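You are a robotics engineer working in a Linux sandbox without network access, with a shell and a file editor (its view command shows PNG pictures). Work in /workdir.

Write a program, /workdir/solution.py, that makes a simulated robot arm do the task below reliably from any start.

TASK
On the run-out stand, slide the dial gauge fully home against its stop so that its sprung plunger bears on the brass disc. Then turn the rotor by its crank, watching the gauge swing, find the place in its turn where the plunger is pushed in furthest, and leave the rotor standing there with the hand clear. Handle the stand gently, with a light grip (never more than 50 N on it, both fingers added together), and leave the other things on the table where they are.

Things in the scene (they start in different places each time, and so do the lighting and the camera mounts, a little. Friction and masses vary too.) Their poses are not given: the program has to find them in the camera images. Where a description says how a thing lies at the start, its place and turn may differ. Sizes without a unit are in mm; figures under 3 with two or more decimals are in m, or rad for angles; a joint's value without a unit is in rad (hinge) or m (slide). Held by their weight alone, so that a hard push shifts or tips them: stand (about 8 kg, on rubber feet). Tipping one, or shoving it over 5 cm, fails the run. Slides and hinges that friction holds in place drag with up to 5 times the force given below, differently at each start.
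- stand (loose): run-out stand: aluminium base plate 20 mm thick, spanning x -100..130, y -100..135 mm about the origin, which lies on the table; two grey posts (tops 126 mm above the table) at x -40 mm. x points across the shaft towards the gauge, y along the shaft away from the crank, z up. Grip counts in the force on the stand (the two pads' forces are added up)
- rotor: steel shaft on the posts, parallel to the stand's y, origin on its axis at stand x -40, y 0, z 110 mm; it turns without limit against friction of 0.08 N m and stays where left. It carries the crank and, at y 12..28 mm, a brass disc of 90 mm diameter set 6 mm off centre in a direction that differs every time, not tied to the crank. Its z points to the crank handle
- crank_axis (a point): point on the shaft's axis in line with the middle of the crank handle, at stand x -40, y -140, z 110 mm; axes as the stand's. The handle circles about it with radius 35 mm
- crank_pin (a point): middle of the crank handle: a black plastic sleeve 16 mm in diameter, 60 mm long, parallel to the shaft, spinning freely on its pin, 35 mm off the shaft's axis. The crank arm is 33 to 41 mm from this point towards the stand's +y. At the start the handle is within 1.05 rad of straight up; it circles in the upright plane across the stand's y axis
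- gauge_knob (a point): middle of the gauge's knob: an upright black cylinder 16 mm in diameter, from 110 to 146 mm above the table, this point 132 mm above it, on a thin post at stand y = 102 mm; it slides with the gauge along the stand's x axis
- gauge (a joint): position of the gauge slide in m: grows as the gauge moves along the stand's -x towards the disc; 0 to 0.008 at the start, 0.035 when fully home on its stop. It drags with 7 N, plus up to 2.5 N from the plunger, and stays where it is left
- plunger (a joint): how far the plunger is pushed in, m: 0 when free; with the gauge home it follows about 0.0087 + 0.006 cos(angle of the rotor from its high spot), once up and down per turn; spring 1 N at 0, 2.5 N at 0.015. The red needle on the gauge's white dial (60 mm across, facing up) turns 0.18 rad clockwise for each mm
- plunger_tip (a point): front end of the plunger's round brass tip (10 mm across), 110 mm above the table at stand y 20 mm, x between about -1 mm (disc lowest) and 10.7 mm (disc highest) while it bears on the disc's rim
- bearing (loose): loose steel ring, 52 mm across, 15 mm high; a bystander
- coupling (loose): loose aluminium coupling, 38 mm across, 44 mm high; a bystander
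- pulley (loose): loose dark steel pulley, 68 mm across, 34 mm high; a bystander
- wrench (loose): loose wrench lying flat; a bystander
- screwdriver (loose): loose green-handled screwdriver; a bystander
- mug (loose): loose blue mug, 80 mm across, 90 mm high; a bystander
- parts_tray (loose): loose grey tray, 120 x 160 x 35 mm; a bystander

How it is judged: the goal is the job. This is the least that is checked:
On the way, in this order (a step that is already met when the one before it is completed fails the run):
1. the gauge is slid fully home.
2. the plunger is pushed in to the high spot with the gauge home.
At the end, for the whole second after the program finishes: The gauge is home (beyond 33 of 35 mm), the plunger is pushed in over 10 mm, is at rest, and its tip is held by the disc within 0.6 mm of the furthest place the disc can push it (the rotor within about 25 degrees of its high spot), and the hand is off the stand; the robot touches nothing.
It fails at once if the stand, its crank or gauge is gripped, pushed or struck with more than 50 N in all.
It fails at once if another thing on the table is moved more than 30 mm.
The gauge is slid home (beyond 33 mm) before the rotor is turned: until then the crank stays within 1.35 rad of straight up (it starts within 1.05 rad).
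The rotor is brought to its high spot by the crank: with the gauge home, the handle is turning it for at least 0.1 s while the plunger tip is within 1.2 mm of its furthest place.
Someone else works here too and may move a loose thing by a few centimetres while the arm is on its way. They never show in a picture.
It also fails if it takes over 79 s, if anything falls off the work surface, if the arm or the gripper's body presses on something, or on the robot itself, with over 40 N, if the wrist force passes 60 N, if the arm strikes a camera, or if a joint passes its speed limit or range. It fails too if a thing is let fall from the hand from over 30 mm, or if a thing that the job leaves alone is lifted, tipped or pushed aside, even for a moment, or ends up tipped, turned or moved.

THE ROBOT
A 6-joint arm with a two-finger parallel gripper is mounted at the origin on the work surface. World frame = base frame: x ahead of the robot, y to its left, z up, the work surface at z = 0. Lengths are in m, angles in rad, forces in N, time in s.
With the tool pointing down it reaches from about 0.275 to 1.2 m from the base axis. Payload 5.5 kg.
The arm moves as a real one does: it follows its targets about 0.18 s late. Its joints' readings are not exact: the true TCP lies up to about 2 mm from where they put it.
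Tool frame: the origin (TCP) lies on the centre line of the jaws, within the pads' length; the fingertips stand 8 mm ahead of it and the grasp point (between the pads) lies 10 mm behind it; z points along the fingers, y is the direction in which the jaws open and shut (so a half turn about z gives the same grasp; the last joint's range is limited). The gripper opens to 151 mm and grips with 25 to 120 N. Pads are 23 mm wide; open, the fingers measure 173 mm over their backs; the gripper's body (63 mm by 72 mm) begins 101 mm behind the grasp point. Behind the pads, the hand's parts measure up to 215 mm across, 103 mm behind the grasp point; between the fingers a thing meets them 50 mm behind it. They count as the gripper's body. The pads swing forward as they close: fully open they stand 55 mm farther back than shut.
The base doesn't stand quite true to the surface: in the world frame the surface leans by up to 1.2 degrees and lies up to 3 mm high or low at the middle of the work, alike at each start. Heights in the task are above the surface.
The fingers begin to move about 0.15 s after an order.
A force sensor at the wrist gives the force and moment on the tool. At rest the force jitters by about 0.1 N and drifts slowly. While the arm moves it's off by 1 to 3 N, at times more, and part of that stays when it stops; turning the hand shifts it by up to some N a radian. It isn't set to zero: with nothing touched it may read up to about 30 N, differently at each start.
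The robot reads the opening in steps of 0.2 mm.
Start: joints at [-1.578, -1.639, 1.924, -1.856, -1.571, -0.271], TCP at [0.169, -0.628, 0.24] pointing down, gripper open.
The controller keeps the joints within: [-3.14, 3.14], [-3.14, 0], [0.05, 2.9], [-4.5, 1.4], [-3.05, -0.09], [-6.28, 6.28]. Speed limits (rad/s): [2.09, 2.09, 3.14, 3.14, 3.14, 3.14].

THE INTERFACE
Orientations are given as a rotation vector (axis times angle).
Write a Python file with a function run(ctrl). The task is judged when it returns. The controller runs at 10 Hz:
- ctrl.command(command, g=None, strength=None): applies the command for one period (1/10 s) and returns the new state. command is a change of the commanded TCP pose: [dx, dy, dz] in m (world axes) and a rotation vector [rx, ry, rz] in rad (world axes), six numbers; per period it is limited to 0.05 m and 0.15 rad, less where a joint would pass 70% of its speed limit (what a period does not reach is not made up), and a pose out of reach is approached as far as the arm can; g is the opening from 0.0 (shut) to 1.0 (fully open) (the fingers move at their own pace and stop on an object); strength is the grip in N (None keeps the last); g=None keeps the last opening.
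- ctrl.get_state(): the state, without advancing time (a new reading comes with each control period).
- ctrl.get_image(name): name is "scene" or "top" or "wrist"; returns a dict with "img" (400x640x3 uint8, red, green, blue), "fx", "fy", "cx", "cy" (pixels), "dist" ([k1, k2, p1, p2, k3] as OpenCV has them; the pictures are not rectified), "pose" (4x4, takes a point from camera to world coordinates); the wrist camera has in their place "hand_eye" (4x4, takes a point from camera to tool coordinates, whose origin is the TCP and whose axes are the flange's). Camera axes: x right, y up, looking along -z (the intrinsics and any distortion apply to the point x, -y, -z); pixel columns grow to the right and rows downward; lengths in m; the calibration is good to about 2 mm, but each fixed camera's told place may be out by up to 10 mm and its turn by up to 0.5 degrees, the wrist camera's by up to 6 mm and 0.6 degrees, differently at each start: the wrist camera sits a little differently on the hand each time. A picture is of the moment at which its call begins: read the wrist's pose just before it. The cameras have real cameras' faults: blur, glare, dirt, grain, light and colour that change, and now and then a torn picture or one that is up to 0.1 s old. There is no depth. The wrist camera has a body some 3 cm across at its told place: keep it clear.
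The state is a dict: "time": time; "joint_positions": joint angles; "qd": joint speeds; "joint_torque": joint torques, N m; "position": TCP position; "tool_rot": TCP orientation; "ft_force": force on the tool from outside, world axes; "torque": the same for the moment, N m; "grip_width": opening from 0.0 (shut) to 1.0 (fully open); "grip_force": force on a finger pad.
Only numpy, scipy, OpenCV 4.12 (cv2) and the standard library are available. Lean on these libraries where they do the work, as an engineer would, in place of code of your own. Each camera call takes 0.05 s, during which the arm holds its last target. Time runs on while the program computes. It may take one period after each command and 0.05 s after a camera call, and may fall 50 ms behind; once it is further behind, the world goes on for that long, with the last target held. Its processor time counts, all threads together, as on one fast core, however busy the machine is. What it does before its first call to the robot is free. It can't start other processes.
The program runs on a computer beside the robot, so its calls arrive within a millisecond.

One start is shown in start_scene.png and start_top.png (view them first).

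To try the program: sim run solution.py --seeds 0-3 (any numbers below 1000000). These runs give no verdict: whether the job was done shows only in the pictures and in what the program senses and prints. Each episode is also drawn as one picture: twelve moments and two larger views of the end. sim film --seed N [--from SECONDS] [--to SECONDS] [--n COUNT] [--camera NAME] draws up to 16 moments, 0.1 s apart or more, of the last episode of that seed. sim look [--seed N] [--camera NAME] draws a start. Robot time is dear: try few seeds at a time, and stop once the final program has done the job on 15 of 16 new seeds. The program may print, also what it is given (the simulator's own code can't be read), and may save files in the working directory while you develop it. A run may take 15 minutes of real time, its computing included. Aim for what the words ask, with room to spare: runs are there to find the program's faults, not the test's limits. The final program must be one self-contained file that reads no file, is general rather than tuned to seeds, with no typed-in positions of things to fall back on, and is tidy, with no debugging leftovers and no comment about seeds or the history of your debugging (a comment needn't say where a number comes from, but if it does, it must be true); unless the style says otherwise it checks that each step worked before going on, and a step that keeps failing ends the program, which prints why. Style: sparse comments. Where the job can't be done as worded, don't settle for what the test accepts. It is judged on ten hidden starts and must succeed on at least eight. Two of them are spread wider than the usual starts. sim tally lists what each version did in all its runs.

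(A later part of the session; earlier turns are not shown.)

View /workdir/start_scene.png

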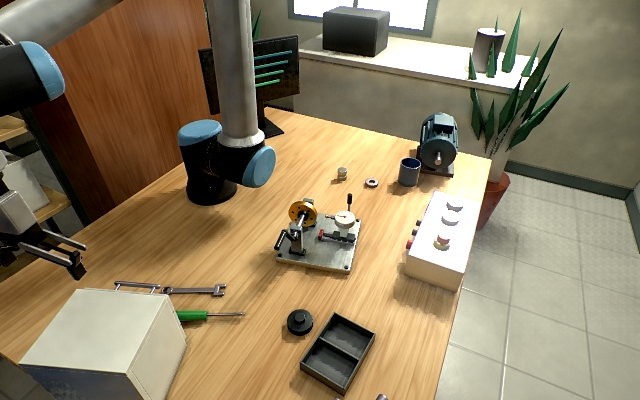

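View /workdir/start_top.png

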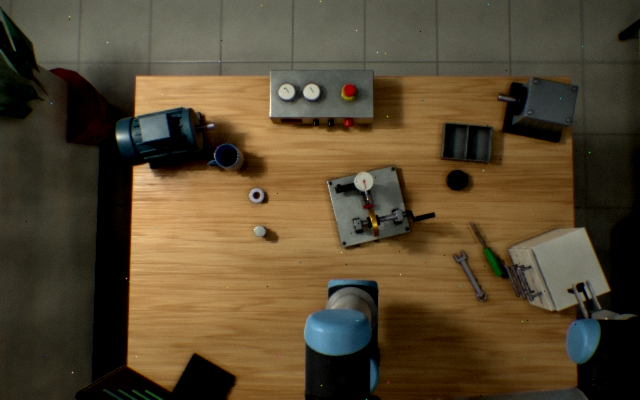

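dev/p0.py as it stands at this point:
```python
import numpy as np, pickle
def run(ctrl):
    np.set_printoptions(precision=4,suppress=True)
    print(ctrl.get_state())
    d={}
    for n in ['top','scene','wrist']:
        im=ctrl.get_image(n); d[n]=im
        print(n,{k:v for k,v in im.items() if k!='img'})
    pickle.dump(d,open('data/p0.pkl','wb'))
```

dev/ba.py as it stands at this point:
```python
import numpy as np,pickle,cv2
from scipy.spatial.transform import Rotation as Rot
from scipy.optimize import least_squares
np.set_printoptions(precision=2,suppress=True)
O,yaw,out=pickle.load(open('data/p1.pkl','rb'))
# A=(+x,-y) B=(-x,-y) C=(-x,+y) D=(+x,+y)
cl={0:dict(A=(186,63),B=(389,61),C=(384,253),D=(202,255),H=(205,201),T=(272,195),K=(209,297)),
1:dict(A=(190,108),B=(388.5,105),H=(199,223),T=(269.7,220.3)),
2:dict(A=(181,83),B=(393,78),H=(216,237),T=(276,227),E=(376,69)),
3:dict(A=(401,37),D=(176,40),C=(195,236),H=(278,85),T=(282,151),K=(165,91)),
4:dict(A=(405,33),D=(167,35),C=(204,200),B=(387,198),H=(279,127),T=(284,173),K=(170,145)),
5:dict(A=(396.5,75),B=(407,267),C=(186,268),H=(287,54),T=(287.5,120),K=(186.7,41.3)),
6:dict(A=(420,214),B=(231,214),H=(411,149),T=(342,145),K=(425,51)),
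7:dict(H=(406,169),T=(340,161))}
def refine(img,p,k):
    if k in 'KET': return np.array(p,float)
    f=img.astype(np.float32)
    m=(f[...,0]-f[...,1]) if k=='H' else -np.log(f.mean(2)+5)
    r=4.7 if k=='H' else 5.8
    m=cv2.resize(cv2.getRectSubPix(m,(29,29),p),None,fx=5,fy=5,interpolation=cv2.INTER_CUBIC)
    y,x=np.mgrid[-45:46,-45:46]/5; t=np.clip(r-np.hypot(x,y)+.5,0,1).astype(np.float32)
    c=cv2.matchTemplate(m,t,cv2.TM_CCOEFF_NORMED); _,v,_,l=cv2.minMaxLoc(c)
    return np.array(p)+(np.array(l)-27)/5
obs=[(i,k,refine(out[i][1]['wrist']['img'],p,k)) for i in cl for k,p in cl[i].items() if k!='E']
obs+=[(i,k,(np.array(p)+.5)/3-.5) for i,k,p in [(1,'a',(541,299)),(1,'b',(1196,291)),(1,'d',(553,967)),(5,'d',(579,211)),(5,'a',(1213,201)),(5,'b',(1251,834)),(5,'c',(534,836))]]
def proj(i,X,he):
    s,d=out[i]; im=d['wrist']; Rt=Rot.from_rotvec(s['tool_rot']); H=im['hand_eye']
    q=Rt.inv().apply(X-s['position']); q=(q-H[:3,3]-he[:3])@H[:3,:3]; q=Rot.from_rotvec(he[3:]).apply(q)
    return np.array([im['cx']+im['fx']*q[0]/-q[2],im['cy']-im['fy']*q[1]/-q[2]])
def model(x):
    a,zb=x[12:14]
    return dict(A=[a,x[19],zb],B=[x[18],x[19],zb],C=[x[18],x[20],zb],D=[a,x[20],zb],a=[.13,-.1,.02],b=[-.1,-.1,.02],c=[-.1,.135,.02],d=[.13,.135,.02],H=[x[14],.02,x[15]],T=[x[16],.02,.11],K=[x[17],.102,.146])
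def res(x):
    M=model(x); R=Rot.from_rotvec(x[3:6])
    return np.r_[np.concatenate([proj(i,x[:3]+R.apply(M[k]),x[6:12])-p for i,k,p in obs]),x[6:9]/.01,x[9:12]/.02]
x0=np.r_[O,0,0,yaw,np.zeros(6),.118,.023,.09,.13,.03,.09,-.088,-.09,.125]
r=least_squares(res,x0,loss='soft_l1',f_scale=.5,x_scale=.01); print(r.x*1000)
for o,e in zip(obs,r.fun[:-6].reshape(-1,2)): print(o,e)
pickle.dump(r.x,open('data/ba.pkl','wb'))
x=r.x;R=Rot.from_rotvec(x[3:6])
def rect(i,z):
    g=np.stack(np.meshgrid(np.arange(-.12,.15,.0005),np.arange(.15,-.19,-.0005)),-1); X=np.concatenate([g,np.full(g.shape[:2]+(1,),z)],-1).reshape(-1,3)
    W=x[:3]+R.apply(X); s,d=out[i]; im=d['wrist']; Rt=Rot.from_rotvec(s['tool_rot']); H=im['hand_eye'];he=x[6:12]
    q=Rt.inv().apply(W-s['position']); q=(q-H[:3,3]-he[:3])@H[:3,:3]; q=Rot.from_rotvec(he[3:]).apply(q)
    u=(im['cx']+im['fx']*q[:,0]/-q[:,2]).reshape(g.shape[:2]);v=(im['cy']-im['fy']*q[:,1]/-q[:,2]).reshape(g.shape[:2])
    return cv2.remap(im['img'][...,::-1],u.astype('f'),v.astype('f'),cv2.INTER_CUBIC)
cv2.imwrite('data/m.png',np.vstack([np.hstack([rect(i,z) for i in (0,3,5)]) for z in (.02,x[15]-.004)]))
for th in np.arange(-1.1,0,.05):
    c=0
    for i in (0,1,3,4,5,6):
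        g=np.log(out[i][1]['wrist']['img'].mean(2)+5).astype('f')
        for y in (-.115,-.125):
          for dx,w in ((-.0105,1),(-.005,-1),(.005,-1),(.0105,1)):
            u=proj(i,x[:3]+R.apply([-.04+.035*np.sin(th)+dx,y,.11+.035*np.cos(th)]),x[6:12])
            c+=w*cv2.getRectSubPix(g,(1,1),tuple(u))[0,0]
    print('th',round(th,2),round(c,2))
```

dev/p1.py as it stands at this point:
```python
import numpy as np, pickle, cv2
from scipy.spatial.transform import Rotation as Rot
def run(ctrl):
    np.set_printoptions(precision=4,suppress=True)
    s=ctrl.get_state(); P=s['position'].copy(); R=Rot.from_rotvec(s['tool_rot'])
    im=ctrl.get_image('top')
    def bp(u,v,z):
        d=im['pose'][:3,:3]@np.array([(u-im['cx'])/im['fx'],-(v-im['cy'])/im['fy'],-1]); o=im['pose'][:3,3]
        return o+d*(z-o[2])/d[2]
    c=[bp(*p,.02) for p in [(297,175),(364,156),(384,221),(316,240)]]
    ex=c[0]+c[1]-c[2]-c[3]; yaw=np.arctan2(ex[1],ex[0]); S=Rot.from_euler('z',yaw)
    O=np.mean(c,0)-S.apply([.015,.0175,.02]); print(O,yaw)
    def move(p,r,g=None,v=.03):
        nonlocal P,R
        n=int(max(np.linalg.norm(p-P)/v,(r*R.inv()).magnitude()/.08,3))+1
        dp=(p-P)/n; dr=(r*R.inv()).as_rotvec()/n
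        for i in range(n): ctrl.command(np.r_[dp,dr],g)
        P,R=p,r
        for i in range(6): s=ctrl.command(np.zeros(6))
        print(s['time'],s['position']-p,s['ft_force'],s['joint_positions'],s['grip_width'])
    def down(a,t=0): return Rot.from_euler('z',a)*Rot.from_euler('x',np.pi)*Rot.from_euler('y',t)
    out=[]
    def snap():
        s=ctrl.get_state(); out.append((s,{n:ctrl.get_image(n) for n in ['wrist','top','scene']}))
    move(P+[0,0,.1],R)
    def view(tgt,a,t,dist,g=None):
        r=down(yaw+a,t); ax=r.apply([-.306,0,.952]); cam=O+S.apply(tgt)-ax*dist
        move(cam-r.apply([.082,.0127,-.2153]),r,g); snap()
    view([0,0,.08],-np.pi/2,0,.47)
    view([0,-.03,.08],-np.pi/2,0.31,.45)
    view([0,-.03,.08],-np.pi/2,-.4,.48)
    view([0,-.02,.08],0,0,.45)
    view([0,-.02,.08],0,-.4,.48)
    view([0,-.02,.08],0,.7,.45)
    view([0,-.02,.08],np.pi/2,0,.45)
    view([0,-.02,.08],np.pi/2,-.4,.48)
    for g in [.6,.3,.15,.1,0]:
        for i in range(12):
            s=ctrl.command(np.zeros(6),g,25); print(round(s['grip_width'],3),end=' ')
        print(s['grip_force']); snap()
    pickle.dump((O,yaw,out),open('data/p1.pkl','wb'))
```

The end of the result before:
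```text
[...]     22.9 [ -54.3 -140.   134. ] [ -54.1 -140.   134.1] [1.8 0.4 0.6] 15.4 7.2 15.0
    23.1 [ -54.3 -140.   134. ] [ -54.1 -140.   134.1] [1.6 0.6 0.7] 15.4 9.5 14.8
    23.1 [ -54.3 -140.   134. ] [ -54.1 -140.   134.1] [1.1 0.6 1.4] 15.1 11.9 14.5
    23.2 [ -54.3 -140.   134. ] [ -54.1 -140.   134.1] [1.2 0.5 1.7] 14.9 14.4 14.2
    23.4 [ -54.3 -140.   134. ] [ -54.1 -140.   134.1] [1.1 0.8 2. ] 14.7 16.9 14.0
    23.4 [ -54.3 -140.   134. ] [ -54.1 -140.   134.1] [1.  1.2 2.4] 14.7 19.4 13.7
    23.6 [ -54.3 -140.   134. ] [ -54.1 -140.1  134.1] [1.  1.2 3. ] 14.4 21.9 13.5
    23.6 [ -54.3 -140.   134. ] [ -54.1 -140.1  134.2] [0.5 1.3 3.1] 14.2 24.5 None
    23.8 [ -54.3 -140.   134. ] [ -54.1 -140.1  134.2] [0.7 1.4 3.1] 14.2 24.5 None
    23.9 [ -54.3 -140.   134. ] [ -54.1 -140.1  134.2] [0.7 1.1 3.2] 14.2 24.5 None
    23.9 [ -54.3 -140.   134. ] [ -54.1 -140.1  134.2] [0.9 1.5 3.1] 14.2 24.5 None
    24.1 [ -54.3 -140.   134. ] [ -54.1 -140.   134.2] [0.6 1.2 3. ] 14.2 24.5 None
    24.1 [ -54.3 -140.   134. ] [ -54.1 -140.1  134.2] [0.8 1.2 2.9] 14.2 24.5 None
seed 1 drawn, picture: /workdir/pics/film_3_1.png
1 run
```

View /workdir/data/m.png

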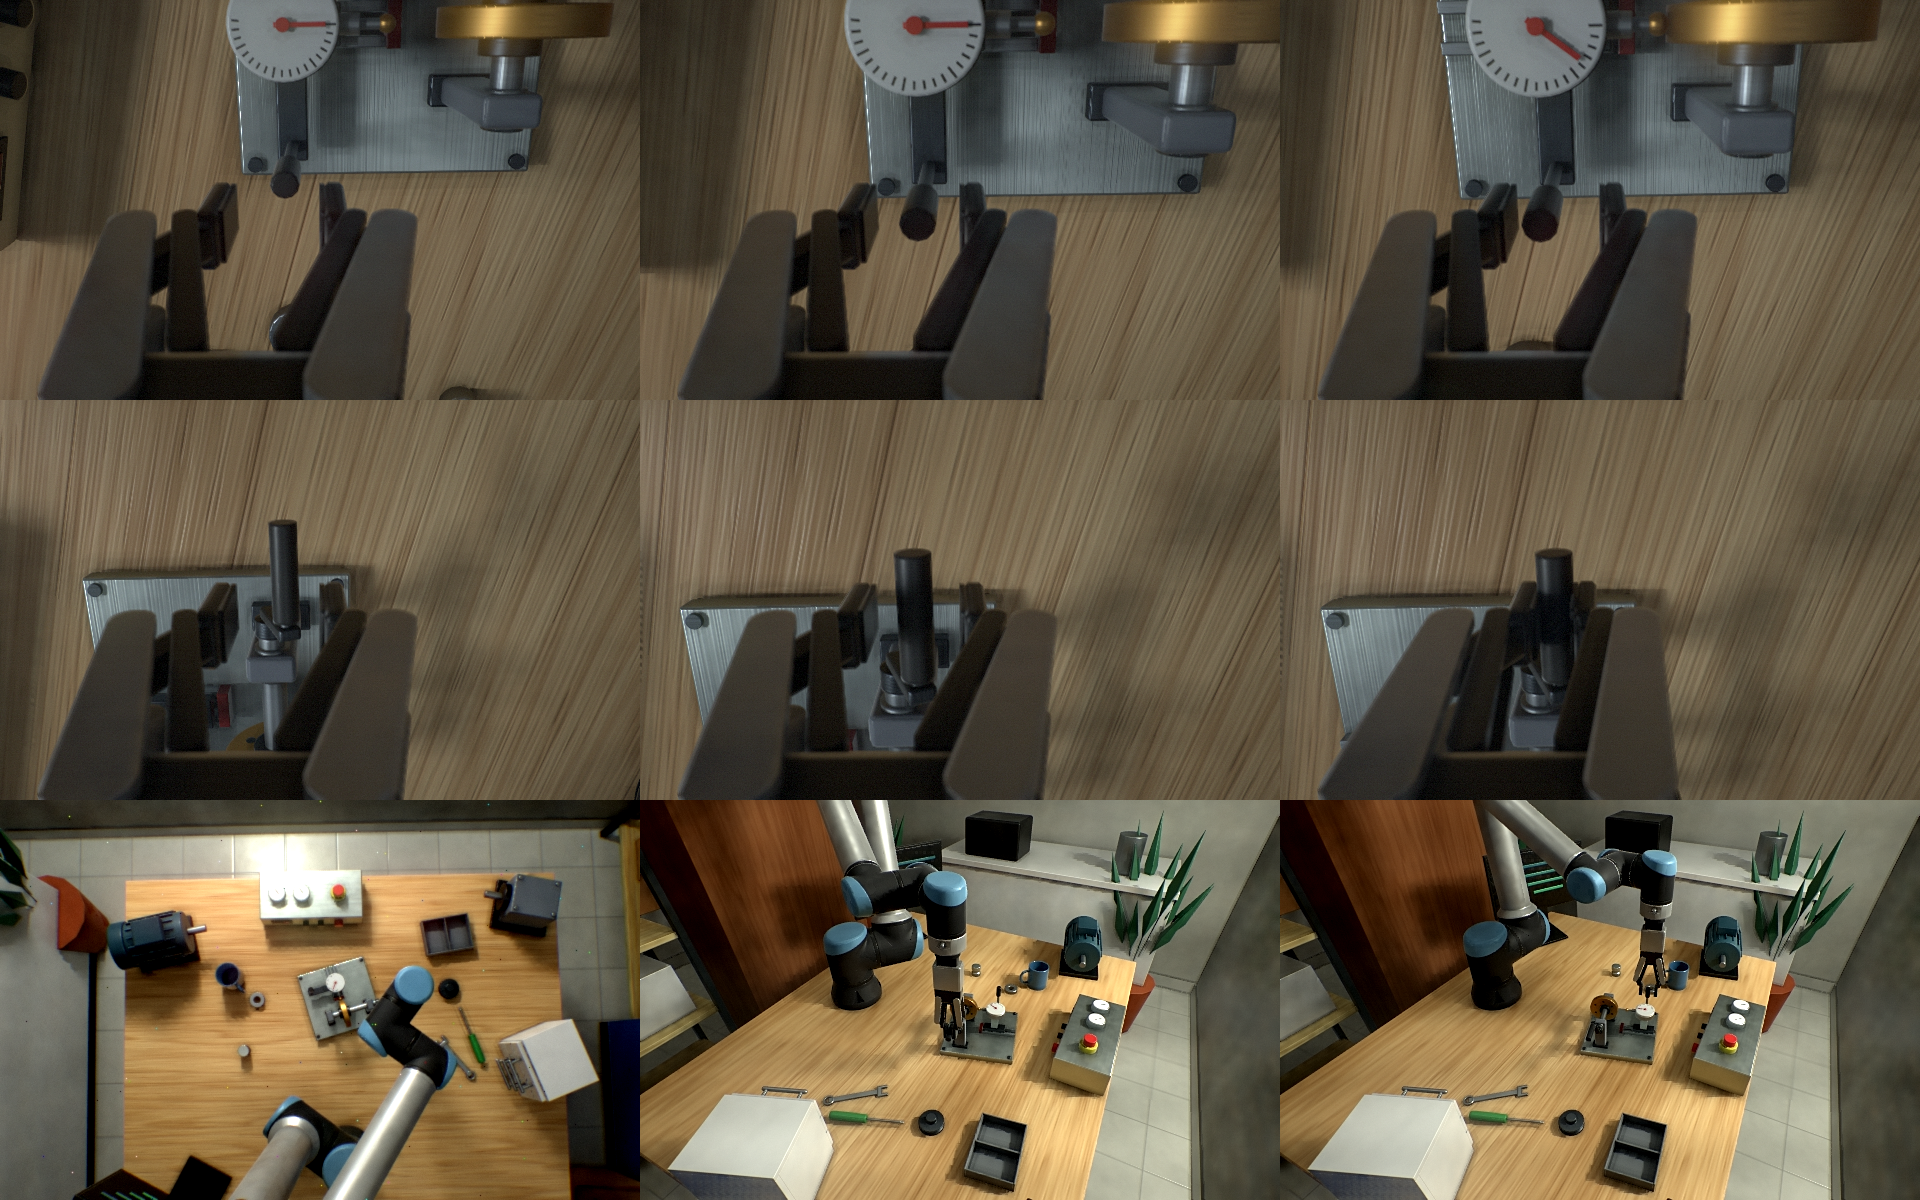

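```bash
cd /workdir; cat > solution.py <<'E'
"""Run-out stand: slide the gauge home, crank the rotor round and leave it on its high spot."""
from dataclasses import dataclass, replace

import cv2
import numpy as np
from scipy.optimize import least_squares
from scipy.signal import fftconvolve
from scipy.spatial.transform import Rotation as Rot

cv2.setNumThreads(1)

# The stand, in its own frame (m).
BOLTS = np.array([[x, y, 0.021] for x in (-0.090, 0.120) for y in (-0.092, 0.127)])
CRANK_AXIS = np.array([-0.040, -0.140, 0.110])
CRANK_RADIUS = 0.035
KNOB_RADIUS = 0.008
HANDLE_RADIUS = 0.008
GAUGE_X = 0.094  # dial hub and knob, with the slide at 0
HOME = 0.035
NEEDLE_RAD_PER_M = 180.0
PLUNGER_TOP = 0.0147

FULL_OPEN = 0.151
STRADDLE = 0.040
PAD_FORCE = 12.0
PUSH_STIFFNESS = 9500.0  # N/m, arm and pad together
PUSH_LIMIT = 43.0
TIME_LIMIT = 79.0


class Failed(Exception):
    pass


@dataclass
class Stand:
    origin: np.ndarray
    rot: Rot
    gauge: float = 0.004

    def world(self, points):
        return self.origin + np.asarray(points) @ self.rot.as_matrix().T

    @property
    def hub(self):
        return np.array([GAUGE_X - self.gauge, 0.020, 0.122])

    @property
    def landmarks(self):
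        return np.vstack([BOLTS, self.hub])

    def hand(self, turn=0.0, tilt=0.0):
        """Tool pointing down, jaws along the stand's x, camera on the crank side."""
        return self.rot * Rot.from_euler("ZXY", [turn - np.pi / 2, np.pi, tilt])


def radial(angle):
    return np.array([np.sin(angle), 0.0, np.cos(angle)])


def wrap(angle):
    return (angle + np.pi) % (2 * np.pi) - np.pi


def plunger_at(off_high_spot):
    return PLUNGER_TOP - 0.006 * (1 - np.cos(off_high_spot)) - 0.00036 * np.sin(off_high_spot) ** 2


def transform(position, rotvec):
    t = np.eye(4)
    t[:3, :3] = cv2.Rodrigues(np.asarray(rotvec, float))[0]
    t[:3, 3] = position
    return t


# ---------------------------------------------------------------- vision

class View:
    """A picture and the pose it was taken from; `fix` corrects the camera's mount."""

    def __init__(self, shot, state, fix=np.zeros(6)):
        self.img = shot["img"]
        self.focal = np.array([shot["fx"], shot["fy"]])
        self.centre = np.array([shot["cx"], shot["cy"]])
        self.dist = shot["dist"]
        self.fix = fix
        if "hand_eye" in shot:
            self.pose = transform(state["position"], state["tool_rot"]) @ shot["hand_eye"]
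        else:
            self.pose = shot["pose"]

    def project(self, points, fix=None):
        fix = self.fix if fix is None else fix
        pose = self.pose @ transform(fix[:3], fix[3:])
        q = (points - pose[:3, 3]) @ pose[:3, :3]
        x, y = -q[..., 0] / q[..., 2], q[..., 1] / q[..., 2]
        k1, k2, p1, p2, k3 = self.dist
        r2 = x * x + y * y
        gain = 1 + r2 * (k1 + r2 * (k2 + r2 * k3))
        u = x * gain + 2 * p1 * x * y + p2 * (r2 + 2 * x * x)
        v = y * gain + 2 * p2 * x * y + p1 * (r2 + 2 * y * y)
        return np.stack([u, v], -1) * self.focal + self.centre

    def sample(self, points):
        """Log colour at a 2-D array of world points."""
        uv = self.project(points).astype(np.float32)
        rgb = cv2.remap(self.img, uv, None, cv2.INTER_LINEAR, borderMode=cv2.BORDER_REPLICATE)
        return np.log(rgb.astype(np.float32) + 8)

    def patch(self, stand, centre, half, step):
        """Level square about a point of the stand; columns run along x, rows along y."""
        x, y = grid(half, step)
        return self.sample(stand.world(centre + np.stack([x, y, 0 * x], -1)))


def grid(half, step):
    n = round(half / step)
    return np.meshgrid(np.arange(-n, n + 1) * step, np.arange(-n, n + 1) * step)


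def disc(radius, half, step):
    return np.clip((radius - np.hypot(*grid(half, step))) / step + 0.5, 0, 1).astype(np.float32)


def blob(image, inner, outer, step):
    """Mean within `inner` less the mean of the ring out to `outer`."""
    core = disc(inner, outer + step, step)
    ring = disc(outer, outer + step, step) - core
    return cv2.filter2D(image, -1, core / core.sum() - ring / ring.sum())


def search_stand(view, guess, reach, yaw_reach, step):
    """Rough pose: the place and turn at which most parts of the stand are seen."""
    half = reach + 0.21
    low = view.patch(guess, np.array([0, 0, 0.021]), half, step)
    high = view.patch(guess, np.array([0, 0, 0.120]), half, step)
    warm_low, warm_high = low[..., 0] - low[..., 2], high[..., 0] - high[..., 2]
    bolt = np.tanh(-blob(low.mean(2), 0.006, 0.011, step) / 0.3)
    dial = np.tanh(blob(high[..., 2].copy(), 0.028, 0.040, step) / 0.5)
    brass = np.tanh(blob(warm_high, 0.008, 0.026, step) / 0.4)
    warm = cv2.GaussianBlur(warm_low, (0, 0), 0.004 / step)
    parts = [(bolt, p[:2], 1.0) for p in BOLTS] + [(dial, guess.hub[:2], 2.0)]
    parts += [(brass, (x, 0.020), 0.5) for x in (-0.065, -0.040, -0.015)]
    rim = [((x, y), (0, np.sign(y))) for x in (0.01, 0.05) for y in (-0.100, 0.135)]
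    rim += [((x, y), (np.sign(x), 0)) for x in (-0.100, 0.130) for y in (-0.06, -0.03)]
    n, middle = round(reach / step), round(half / step)

    def shifted(image, point, turn):
        col, row = np.rint(turn @ point / step).astype(int) + middle
        return image[row - n:row + n + 1, col - n:col + n + 1]

    best = (-np.inf,)
    for yaw in np.arange(-yaw_reach, yaw_reach, step / 0.16):
        turn = np.array([[np.cos(yaw), -np.sin(yaw)], [np.sin(yaw), np.cos(yaw)]])
        score = sum(weight * shifted(image, point, turn) for image, point, weight in parts)
        for point, out in np.array(rim):
            edge = shifted(warm, point + 0.01 * out, turn) - shifted(warm, point - 0.01 * out, turn)
            score += np.clip(edge, -0.3, 0.3)
        _, top, _, at = cv2.minMaxLoc(score)
        best = max(best, (top, yaw, at))
    top, yaw, at = best
    origin = guess.world([*(np.array(at) - n) * step, 0])
    return replace(guess, origin=origin, rot=guess.rot * Rot.from_euler("z", yaw)), top


def find_landmarks(view, stand, reach):
    """Pixels of the corner bolts and the dial's red hub, by landmark number."""
    step, half = 0.0004, 0.008
    found = {}
    for i, point in enumerate(stand.landmarks):
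        is_hub = i == len(BOLTS)
        span = reach + (0.004 if is_hub else 0)
        patch = view.patch(stand, point, half + span, step)
        if is_hub:
            red = cv2.GaussianBlur(patch[..., 0] - patch[..., 1], (0, 0), 1)
            without_needle = cv2.getStructuringElement(cv2.MORPH_ELLIPSE, (13, 13))
            image, radius = cv2.morphologyEx(red, cv2.MORPH_OPEN, without_needle), 0.004
        else:
            image, radius = -cv2.GaussianBlur(patch.mean(2), (0, 0), 1), 0.006
        shape = cv2.GaussianBlur(disc(radius, half, step), (0, 0), 1.5)
        mask = (disc(half, half, step) > 0.5).astype(np.float32)
        match = cv2.matchTemplate(image - image.mean(), shape, cv2.TM_CCOEFF_NORMED, mask=mask)
        _, top, _, at = cv2.minMaxLoc(np.nan_to_num(match, posinf=0, neginf=0))
        offset = (np.array(at) - len(match) // 2) * step
        pixel = view.project(stand.world(point + [*offset, 0]))
        inside = np.all(pixel > 8) and np.all(pixel < np.array(view.img.shape[1::-1]) - 8)
        if top > 0.7 and inside and np.abs(offset).max() < span - step:
            found[i] = pixel
    return found


def fit_stand(sightings, stand, fix=None):
    """Fit the stand to (view, landmarks) pairs; with no `fix` given, the camera's mount too.

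    Returns the stand, the mount's correction and each landmark's error in pixels.
    """
    free = 1.0 if fix is None else 0.01
    fix = np.zeros(6) if fix is None else fix
    spread = np.r_[0.1, 0.1, 0.01 * free, 0.015 * free, 0.015 * free, 0.5, 0.03,
                   [0.004 * free] * 3, [0.007 * free] * 3]

    def unpack(x):
        x = x * spread
        moved = Stand(stand.origin + x[:3], Rot.from_rotvec(x[3:6]) * stand.rot, stand.gauge + x[6])
        return moved, fix + x[7:]

    def errors(x):
        moved, mount = unpack(x)
        points = moved.world(moved.landmarks)
        return np.vstack([view.project(points[list(found)], mount) - list(found.values())
                          for view, found in sightings])

    x = least_squares(lambda x: np.r_[errors(x).ravel() / 0.5, x], np.zeros(13),
                      loss="soft_l1", max_nfev=30).x
    return *unpack(x), np.linalg.norm(errors(x), axis=1)


def find_handle(views, stand):
    """Crank angle at which the views show a dark bar of the handle's width."""
    angles = np.arange(-1.4, 1.4, 0.01)
    along = np.linspace(-0.025, 0.025, 11)[:, None] * [0, 1, 0]
    axis = (CRANK_AXIS + CRANK_RADIUS * np.array([radial(a) for a in angles]))[:, None] + along
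    axis = stand.world(axis)
    score = np.zeros(len(angles))
    for view in views:
        across = np.cross(axis - view.pose[:3, 3], stand.rot.apply([0, 1, 0]))
        across /= np.linalg.norm(across, axis=-1, keepdims=True)
        edges = [view.sample(axis + side * (HANDLE_RADIUS + 0.002) * across)[..., 0]
                 - view.sample(axis + side * (HANDLE_RADIUS - 0.002) * across)[..., 0]
                 for side in (-1, 1)]
        score += (np.tanh(edges).mean(0) + np.tanh(np.min(edges, 0))).mean(1) / 2
    score = cv2.GaussianBlur(score[None], (0, 0), 2)[0] / len(views)
    return angles[score.argmax()], score.max()


def read_dial(view, stand):
    """Plunger travel shown by the needle in a wrist view, or None."""
    angles = np.arange(-0.3, 3.1, 0.005)[:, None]
    radii = np.linspace(0.008, 0.021, 14)
    rays = np.stack([-np.cos(angles) * radii, np.sin(angles) * radii, 0 * angles * radii], -1)
    colour = view.sample(stand.world(stand.hub + rays - [0, 0, 0.0005]))
    red = cv2.GaussianBlur((colour[..., 0] - colour[..., 1]).mean(1)[None], (0, 0), 10)[0]
    if red.max() - np.median(red) < 0.08:
        return None
    return angles[red.argmax(), 0] / NEEDLE_RAD_PER_M


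def swing_evidence(frames, stand, candidates):
    """How well each candidate high spot explains the needle's swing in one fixed camera.

    `frames` are (crank angle, view) pairs. The dial's place in the picture is searched as well.
    """
    step, half, reach = 0.002, 0.026, 0.034
    stack = []
    for _, view in frames:
        dark = -view.patch(stand, stand.hub, half + reach, step)[..., 1:].mean(2)
        stack.append(dark - cv2.GaussianBlur(dark, (0, 0), 0.006 / step))
    stack = np.array(stack)
    stack = np.clip(stack - np.median(stack, 0), -0.3, 0.3)
    stack -= stack.mean(0)

    x, y = grid(half, step)
    travels = np.linspace(plunger_at(np.pi), PLUNGER_TOP, 25)
    response = []
    for a in travels * NEEDLE_RAD_PER_M:
        along, across = -x * np.cos(a) + y * np.sin(a), x * np.sin(a) + y * np.cos(a)
        needle = np.exp(-0.5 * (across / 0.0025) ** 2) * (np.abs(along - 0.014) < 0.010)
        needle = (needle / needle.sum()).astype(np.float32)
        response.append(fftconvolve(stack, needle[None, ::-1, ::-1], "valid", axes=(1, 2)))
    response = np.array(response).reshape(len(travels), len(frames), -1)

    crank = np.array([angle for angle, _ in frames])
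    shown = plunger_at(crank - candidates[:, None])
    weight = np.maximum(0, 1 - np.abs(shown[:, None] - travels[:, None]) / (travels[1] - travels[0]))
    score = weight.reshape(len(candidates), -1).astype(np.float32) @ response.reshape(-1, response.shape[-1])
    place = score.max(0).argmax()
    noise = 1.48 * np.median(np.abs(response[:, :, place])) * np.sqrt(len(frames))
    return score[:, place] / (noise + 1e-6)


# ---------------------------------------------------------------- motion

class Arm:
    def __init__(self, ctrl):
        self.ctrl = ctrl
        self.state = ctrl.get_state()
        self.sync()
        self.zero = self.state["ft_force"]

    def sync(self):
        self.target = np.array(self.state["position"])
        self.rot = Rot.from_rotvec(self.state["tool_rot"])

    @property
    def time_left(self):
        return TIME_LIMIT - self.state["time"]

    @property
    def force(self):
        return self.state["ft_force"] - self.zero

    def step(self, shift=(0, 0, 0), turn=(0, 0, 0), opening=None, strength=None):
        g = None if opening is None else opening / FULL_OPEN
        self.state = self.ctrl.command(np.r_[shift, turn], g, strength)
        self.target = self.target + shift
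        self.rot = Rot.from_rotvec(turn) * self.rot

    def tare(self):
        readings = []
        for _ in range(2):
            self.step()
            readings.append(self.state["ft_force"])
        self.zero = np.mean(readings, 0)

    def settle(self):
        for i in range(12):
            before = self.state["position"]
            self.step()
            still = np.linalg.norm(self.state["position"] - before) < 0.0003
            if i and still and np.abs(self.state["qd"]).max() < 0.015:
                return

    def glide(self, position, rot=None, speed=0.04, opening=None, guard=None):
        """Straight move, eased at both ends. False if the force passes `guard`."""
        shift = position - self.target
        turn = np.zeros(3) if rot is None else (rot * self.rot.inv()).as_rotvec()
        periods = max(np.linalg.norm(shift) / speed, np.linalg.norm(turn) / 0.13)
        profile = np.convolve(np.ones(int(periods) + 1), np.ones(3))
        for share in profile / profile.sum():
            self.step(shift * share, turn * share, opening)
            if guard and np.linalg.norm(self.force) > guard:
                return False
        return True

    def move(self, position, rot, opening=None):
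        for _ in range(3):
            self.glide(position, rot, opening=opening)
            self.settle()
            if (np.linalg.norm(self.state["position"] - position) < 0.001 and
                    (Rot.from_rotvec(self.state["tool_rot"]) * rot.inv()).magnitude() < 0.005):
                return
            self.sync()
        raise Failed("the arm cannot reach a pose it needs")

    def lower(self, position):
        """Guarded descent; on touching anything, back up and return False."""
        start = self.target
        self.tare()
        clear = self.glide(position, speed=0.005, guard=7.0)
        if clear:
            self.settle()
        if not clear or np.linalg.norm(self.force) > 7.0:
            self.glide(start, speed=0.02)
            return False
        return True

    def photo(self, name, fix=np.zeros(6)):
        """Median of three pictures, against grain and tearing."""
        state = self.ctrl.get_state()
        shots = [self.ctrl.get_image(name) for _ in range(3)]
        a, b, c = (shot["img"] for shot in shots)
        median = np.maximum(np.minimum(a, b), np.minimum(np.maximum(a, b), c))
        return View({**shots[0], "img": median}, state, fix)


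# ---------------------------------------------------------------- the job

class Job:
    def __init__(self, ctrl):
        self.ctrl = ctrl
        self.arm = Arm(ctrl)
        self.hand_eye = ctrl.get_image("wrist")["hand_eye"]
        self.fix = np.zeros(6)
        self.stand = None
        self.crank = None

    def note(self, text):
        print(f"{self.arm.state['time']:5.1f} s  {text}")

    def find_from_above(self):
        workspace = Stand(np.array([0.6, 0.0, 0.0]), Rot.identity())
        self.stand, score = search_stand(self.arm.photo("top"), workspace, 0.4, np.pi, 0.004)
        if score < 3.0:
            raise Failed("the stand is not to be seen from above")

    def rise(self, height):
        lift = height - self.arm.target[2]
        if lift > 0:
            self.arm.glide(self.arm.target + [0, 0, lift], speed=0.025)

    def sight(self, aim, turn, tilt, distance):
        """Point the wrist camera at a point of the stand and find the landmarks."""
        rot = self.stand.hand(turn, tilt)
        camera = self.stand.world(aim) + rot.apply(self.hand_eye[:3, 2]) * distance
        self.arm.move(camera - rot.apply(self.hand_eye[:3, 3]), rot, FULL_OPEN)
        view = self.arm.photo("wrist", self.fix)
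        rough, score = search_stand(view, self.stand, 0.08, 0.4, 0.002)
        found = find_landmarks(view, rough, 0.007)
        if score < 3.0 or len(found) < 3:
            return None
        self.stand = rough
        return view, found

    def survey(self):
        """Views from three sides give the stand, the crank and the wrist camera's true mount."""
        poses = [([-0.005, -0.01, 0.06], 1.5, 0.1, 0.50),
                 ([0.0, 0.0, 0.06], 0.0, -0.25, 0.52),
                 ([0.02, -0.01, 0.06], -1.5, 0.3, 0.48)]
        for _ in range(3):
            sightings = [s for s in (self.sight(*pose) for pose in poses) if s]
            if len(sightings) == len(poses):
                stand, fix, errors = fit_stand(sightings, self.stand)
                views = [view for view, _ in sightings]
                for view in views:
                    view.fix = fix
                crank, contrast = find_handle(views, stand)
                plausible = np.abs(fix[:3]).max() < 0.011 and np.abs(fix[3:]).max() < 0.025
                if np.percentile(errors, 80) < 1.3 and plausible and contrast > 0.15:
                    self.stand, self.fix, self.crank = stand, fix, crank
                    self.note(f"stand found, gauge at {stand.gauge * 1e3:.1f} mm, crank at {crank:.2f} rad")
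                    return
            self.note("the views of the stand disagree; looking again")
            poses.reverse()
        raise Failed("the stand could not be located with the wrist camera")

    def inspect(self):
        """Update the stand's pose and the slide from overhead; returns the dial's reading."""
        self.rise(0.22)
        for tilt in (0.0, 0.15, -0.15):
            sighting = self.sight([0.02, 0.025, 0.06], 0.0, tilt, 0.45)
            if sighting and len(BOLTS) in sighting[1]:
                stand, _, errors = fit_stand([sighting], self.stand, self.fix)
                reading = read_dial(sighting[0], stand)
                if np.sort(errors)[-2] < 1.5 and reading is not None:
                    self.stand = stand
                    self.note(f"gauge at {stand.gauge * 1e3:.1f} mm, dial reads {reading * 1e3:.2f} mm")
                    return reading
        raise Failed("the dial could not be read")

    def straddle(self, point):
        """Lower the open jaws round a point of the stand, if the stand is still where it was."""
        self.rise(0.22)
        self.arm.step(opening=STRADDLE, strength=60)
        self.arm.move(self.stand.world([*point[:2], max(point[2] + 0.045, 0.175)]), self.stand.hand())
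        if not find_landmarks(self.arm.photo("wrist", self.fix), self.stand, 0.004):
            self.note("the stand is not where it was")
            return False
        if not self.arm.lower(self.stand.world(point)):
            self.note("touched something on the way down")
            return False
        self.arm.tare()
        return True

    def push_knob(self):
        """Push the knob with one pad until the stop is felt, bearing down so that the feet hold."""
        arm, stand = self.arm, self.stand
        gap = STRADDLE / 2 - KNOB_RADIUS
        drags, stopped = [], False
        while True:
            push, side, down = stand.rot.inv().apply(arm.force)
            knob = stand.rot.inv().apply(arm.target - stand.origin)[0] + gap + push / PUSH_STIFFNESS
            to_go = knob - (GAUGE_X - HOME)
            near = to_go < 0.0035
            stopped = near and len(drags) > 8 and push > np.median(drags[-8:-2]) + 3.5
            if stopped or to_go < -0.004 or push > PUSH_LIMIT or np.linalg.norm(arm.force) > PUSH_LIMIT + 3:
                break
            drags.append(push)
            advance = 0.00025 if near else 0.0012 if push < 25 else 0.0007
            sink = np.clip(1.5e-5 * (min(0.5 * push, 14.0) - down), -2e-4, 2e-4) if push > 3 else 0.0
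            arm.step(stand.rot.apply([-advance, 1e-5 * side, -sink]))
        self.note(f"pushed the knob with {push:.0f} N, " + ("stop felt" if stopped else "no stop felt"))
        arm.step(stand.rot.apply([0.002, 0, 0]))
        arm.glide(arm.target + stand.rot.apply([0.006 + push / PUSH_STIFFNESS, 0, 0]), speed=0.005)
        return stopped

    def slide_gauge_home(self):
        for _ in range(4):
            stopped = self.straddle([self.stand.hub[0] - 0.003, 0.102, 0.124]) and self.push_knob()
            reading = self.inspect()
            if self.stand.gauge > HOME - (0.0012 if stopped else 0.0004) and reading > 0.0015:
                return reading
            if self.arm.time_left < 40:
                break
        raise Failed("the gauge would not go home")

    def grip_handle(self):
        """Close on the handle by small steps to a light grip, yielding sideways to centre it."""
        arm, stand = self.arm, self.stand
        across = stand.rot.apply([1, 0, 0])
        opening = 2 * HANDLE_RADIUS + 0.008
        for _ in range(3):
            arm.step(opening=opening, strength=25)
        for _ in range(30):
            pad = arm.state["grip_force"]
            if pad > PAD_FORCE - 1.5 and opening < 2 * HANDLE_RADIUS:
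                return True
            if opening < 2 * HANDLE_RADIUS - 0.004:
                break
            opening -= 0.001 if opening > 2 * HANDLE_RADIUS + 0.0005 else np.clip(4e-5 * (PAD_FORCE - pad), 1e-4, 4e-4)
            arm.step(across * np.clip(4e-5 * (arm.force @ across), -6e-4, 6e-4), opening=opening)
        return False

    def release(self):
        for _ in range(4):
            self.arm.step(opening=STRADDLE)

    def take_handle(self):
        for _ in range(3):
            if self.straddle(CRANK_AXIS + CRANK_RADIUS * radial(self.crank) + [0, -0.004, -0.008]):
                if self.grip_handle():
                    return
                self.note("missed the handle")
                self.release()
            if self.arm.time_left < 25:
                break
            self.inspect()
        raise Failed("the crank handle could not be gripped")

    def turn_crank(self, goal, watch=False):
        """Carry the handle round to `goal`, shifting the circle to relieve the load on the shaft."""
        arm, rot = self.arm, self.stand.rot
        centre = arm.target - rot.apply(CRANK_RADIUS * radial(self.crank))
        profile = np.convolve(np.ones(int(abs(goal - self.crank) / 0.085) + 1), np.ones(4))
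        angles = self.crank + (goal - self.crank) * np.cumsum(np.r_[profile, 0, 0, 0]) / profile.sum()
        frames = {"top": [], "scene": []}
        for i, angle in enumerate(angles):
            force, pad = rot.inv().apply(arm.force), arm.state["grip_force"]
            if np.linalg.norm(force) > 30 or pad > 21:
                raise Failed("the crank is jammed")
            if pad < 2:
                raise Failed("the crank handle slipped from the grip")
            x, _, z = rot.inv().apply(arm.state["position"] - centre)
            actual = angle + wrap(np.arctan2(x, z) - angle)
            outward = radial(actual)
            centre = centre + rot.apply(2e-5 * (force @ outward) * outward + [0, 1e-5 * force[1], 0])
            if watch:
                name = ("top", "scene")[i % 2]
                frames[name].append((actual, View(self.ctrl.get_image(name), arm.state)))
            arm.step(centre + rot.apply(CRANK_RADIUS * radial(angle)) - arm.target)
        self.crank = goal
        return frames

    def set_high_spot(self, first_reading):
        candidates = np.radians(np.arange(360.0))

        def misfit(reading):
            return np.minimum(((plunger_at(self.crank - candidates) - reading) / 0.0005) ** 2, 25)

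        belief = -0.05 * misfit(first_reading)
        self.take_handle()
        one_turn = -2 * np.pi if self.crank > 0 else 2 * np.pi
        for frames in self.turn_crank(self.crank + one_turn, watch=True).values():
            belief += swing_evidence(frames, self.stand, candidates)
        while True:
            self.turn_crank(self.crank + wrap(candidates[belief.argmax()] - self.crank))
            self.release()
            reading = self.inspect()
            if self.stand.gauge < HOME - 0.0015:
                raise Failed("the gauge has come off its stop")
            if reading > PLUNGER_TOP - 0.0004:
                return
            if self.arm.time_left < 16:
                raise Failed("the rotor is off its high spot and there is no time to correct it")
            belief -= 4 * misfit(reading)
            self.take_handle()

    def run(self):
        self.find_from_above()
        self.rise(0.33)
        self.survey()
        self.set_high_spot(self.slide_gauge_home())
        self.note("done: the rotor stands on its high spot")


def run(ctrl):
    job = Job(ctrl)
    try:
        job.run()
    except Failed as reason:
        job.note(f"stopped: {reason}")
        if job.arm.target[2] < 0.2:
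            job.release()
            job.rise(0.22)
    job.arm.settle()
E
cat > dev/t1.py <<'E'
import sys,time; sys.path.insert(0,'.')
from solution import *
import pickle
np.set_printoptions(precision=2,suppress=True,linewidth=200)
d=pickle.load(open('data/p0.pkl','rb'))
ims=[]
for i in [1,2,3]+list(range(5,21)):
    im=cv2.imread(f'pics/look_{i}.png'); v=View({**d['top'],'img':im[...,::-1].copy()},None)
    t=time.time(); s,sc=search_stand(v,Stand(np.array([.6,0,0]),Rot.identity()),.4,np.pi,.004)
    print(i,s.origin,s.rot.as_rotvec()[2].round(2),round(sc,2),round(time.time()-t,2))
    for p in v.project(s.world(s.landmarks)): cv2.circle(im,tuple(np.rint(p).astype(int)),3,(0,255,0))
    ims.append(im[110:280,240:460])
ims.append(ims[0])
cv2.imwrite('data/m.png',np.vstack([np.hstack(ims[i*5:i*5+5]) for i in range(4)]))
O,yaw,out=pickle.load(open('data/p1.pkl','rb'))
g=Stand(O,Rot.from_euler('z',yaw)); S=[]
for s,o in out[:8]:
    v=View(o['wrist'],s);t=time.time(); r,sc=search_stand(v,g,.08,.4,.002); t1=time.time();f=find_landmarks(v,r,.007); print(r.origin*1e3,sc,list(f),t1-t,time.time()-t1); S.append((v,f))
for sel in [range(8),[3,2,6],[5,2,6],[3,0,6]]:
    t=time.time();st,fix,e=fit_stand([S[i] for i in sel],r); print(st.origin*1e3,st.rot.as_rotvec()*1e3,st.gauge,fix*1e3,e,time.time()-t)
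    for v,_ in S: v.fix=fix
    print(find_handle([S[i][0] for i in sel],st),[read_dial(S[i][0],st) for i in sel])
E
python3 dev/t1.py
```

View /workdir/data/m.png

```text
1 [0.5  0.01 0.  ] 0.28 8.69 0.16
2 [0.54 0.03 0.  ] -0.27 9.62 0.15
3 [ 0.49 -0.02  0.  ] 0.01 9.34 0.14
5 [ 0.53 -0.06  0.  ] -0.29 8.51 0.14
6 [ 0.57 -0.    0.  ] -0.14 9.14 0.14
7 [0.54 0.02 0.  ] -0.12 9.54 0.15
8 [ 0.5  -0.06  0.  ] -0.22 9.63 0.14
9 [0.53 0.13 0.  ] 0.13 9.37 0.14
10 [ 0.48 -0.05  0.  ] 0.16 7.72 0.14
11 [0.55 0.   0.  ] -0.27 8.17 0.15
12 [0.53 0.04 0.  ] -0.29 6.06 0.14
13 [0.48 0.01 0.  ] -0.22 8.62 0.14
14 [0.52 0.08 0.  ] -0.14 8.49 0.14
15 [0.52 0.08 0.  ] 0.18 8.92 0.14
16 [0.52 0.09 0.  ] -0.32 7.84 0.14
17 [ 0.57 -0.12  0.  ] -0.07 9.05 0.14
18 [ 0.51 -0.09  0.  ] -0.12 9.7 0.14
19 [0.55 0.04 0.  ] -0.29 7.24 0.15
20 [0.54 0.2  0.  ] -0.29 8.56 0.14
[516.64  -3.15   0.  ] 7.933248519897461 [0, 1, 2, 3, 4] 0.0465550422668457 0.016701698303222656
[515.25  -5.61   0.  ] 7.071979522705078 [0, 2, 4] 0.04761004447937012 0.01398777961730957
[514.18  -1.76   0.  ] 6.280311584472656 [2, 3, 4] 0.04805278778076172 0.014081716537475586
[507.    -5.81   0.  ] 7.65118408203125 [1, 2, 3, 4] 0.04595780372619629 0.013951778411865234
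[507.    -5.81   0.  ] 8.207072257995605 [2, 3, 4] 0.048210859298706055 0.01444554328918457
[507.    -5.81   0.  ] 6.9140849113464355 [0, 1, 4] 0.04685091972351074 0.014272212982177734
[509.66 -15.45   0.  ] 6.69691801071167 [0, 2, 4] 0.04765677452087402 0.014261007308959961
[516.31  -9.47   0.  ] 4.933763027191162 [0] 0.04641151428222656 0.014448881149291992
[513.23  -9.39  -1.69] [ -3.46 -15.88 276.69] 0.004803784599091674 [ 6.13  3.25  7.55  0.98  2.47 -7.74] [ 0.61  0.66  0.6   0.49  0.29  0.52  0.68  0.34  1.65  2.74  1.22  0.33  0.16  0.32  0.11  1.07  0.67  0.8   0.8   0.31  0.75  0.19  0.6   0.07 13.44] 0.07278776168823242
(np.float64(-0.379999999999999), np.float64(0.48370044256326067)) [np.float64(-2.777777777777626e-05), np.float64(0.00011111111111111276), np.float64(0.0004722222222222242), np.float64(2.7777777777779344e-05), np.float64(2.7777777777779344e-05), np.float64(1.5419764230904951e-18), np.float64(2.7777777777779344e-05), np.float64(0.00011111111111111276)]
[512.41  -9.33   1.37] [  0.31 -18.81 285.58] 0.004210100933779348 [5.33 1.46 9.   2.16 1.14 0.45] [0.96 0.11 0.24 0.27 2.05 1.3  0.41 0.33 0.65 0.09] 0.059973716735839844
(np.float64(-0.369999999999999), np.float64(0.43297143399922366)) [np.float64(8.333333333333494e-05), np.float64(2.7777777777779344e-05), np.float64(1.5419764230904951e-18)]
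[512.29  -9.45  -0.5 ] [  2.61 -20.1  282.79] 0.003686589554750749 [ 5.45  1.25  7.83  4.19  1.55 -5.49] [0.22 0.94 0.47 2.07 0.76 0.58 0.19 0.44 0.03] 0.04994988441467285
(np.float64(-0.369999999999999), np.float64(0.5945254981383459)) [np.float64(0.00016666666666666837), np.float64(0.00013888888888889054), np.float64(5.5555555555557144e-05)]
[513.26  -9.64  -5.62] [ -4.1  -14.84 284.54] 0.004798050484264678 [ 4.4   5.08  4.27 -0.11 -2.02  0.21] [0.23 0.35 0.35 0.15 0.31 0.16 0.51 0.09 0.1  0.11 0.21 0.1 ] 0.055820465087890625
(np.float64(-0.379999999999999), np.float64(0.631776827598502)) [np.float64(5.5555555555557144e-05), np.float64(5.5555555555557144e-05), np.float64(1.5419764230904951e-18)]
```

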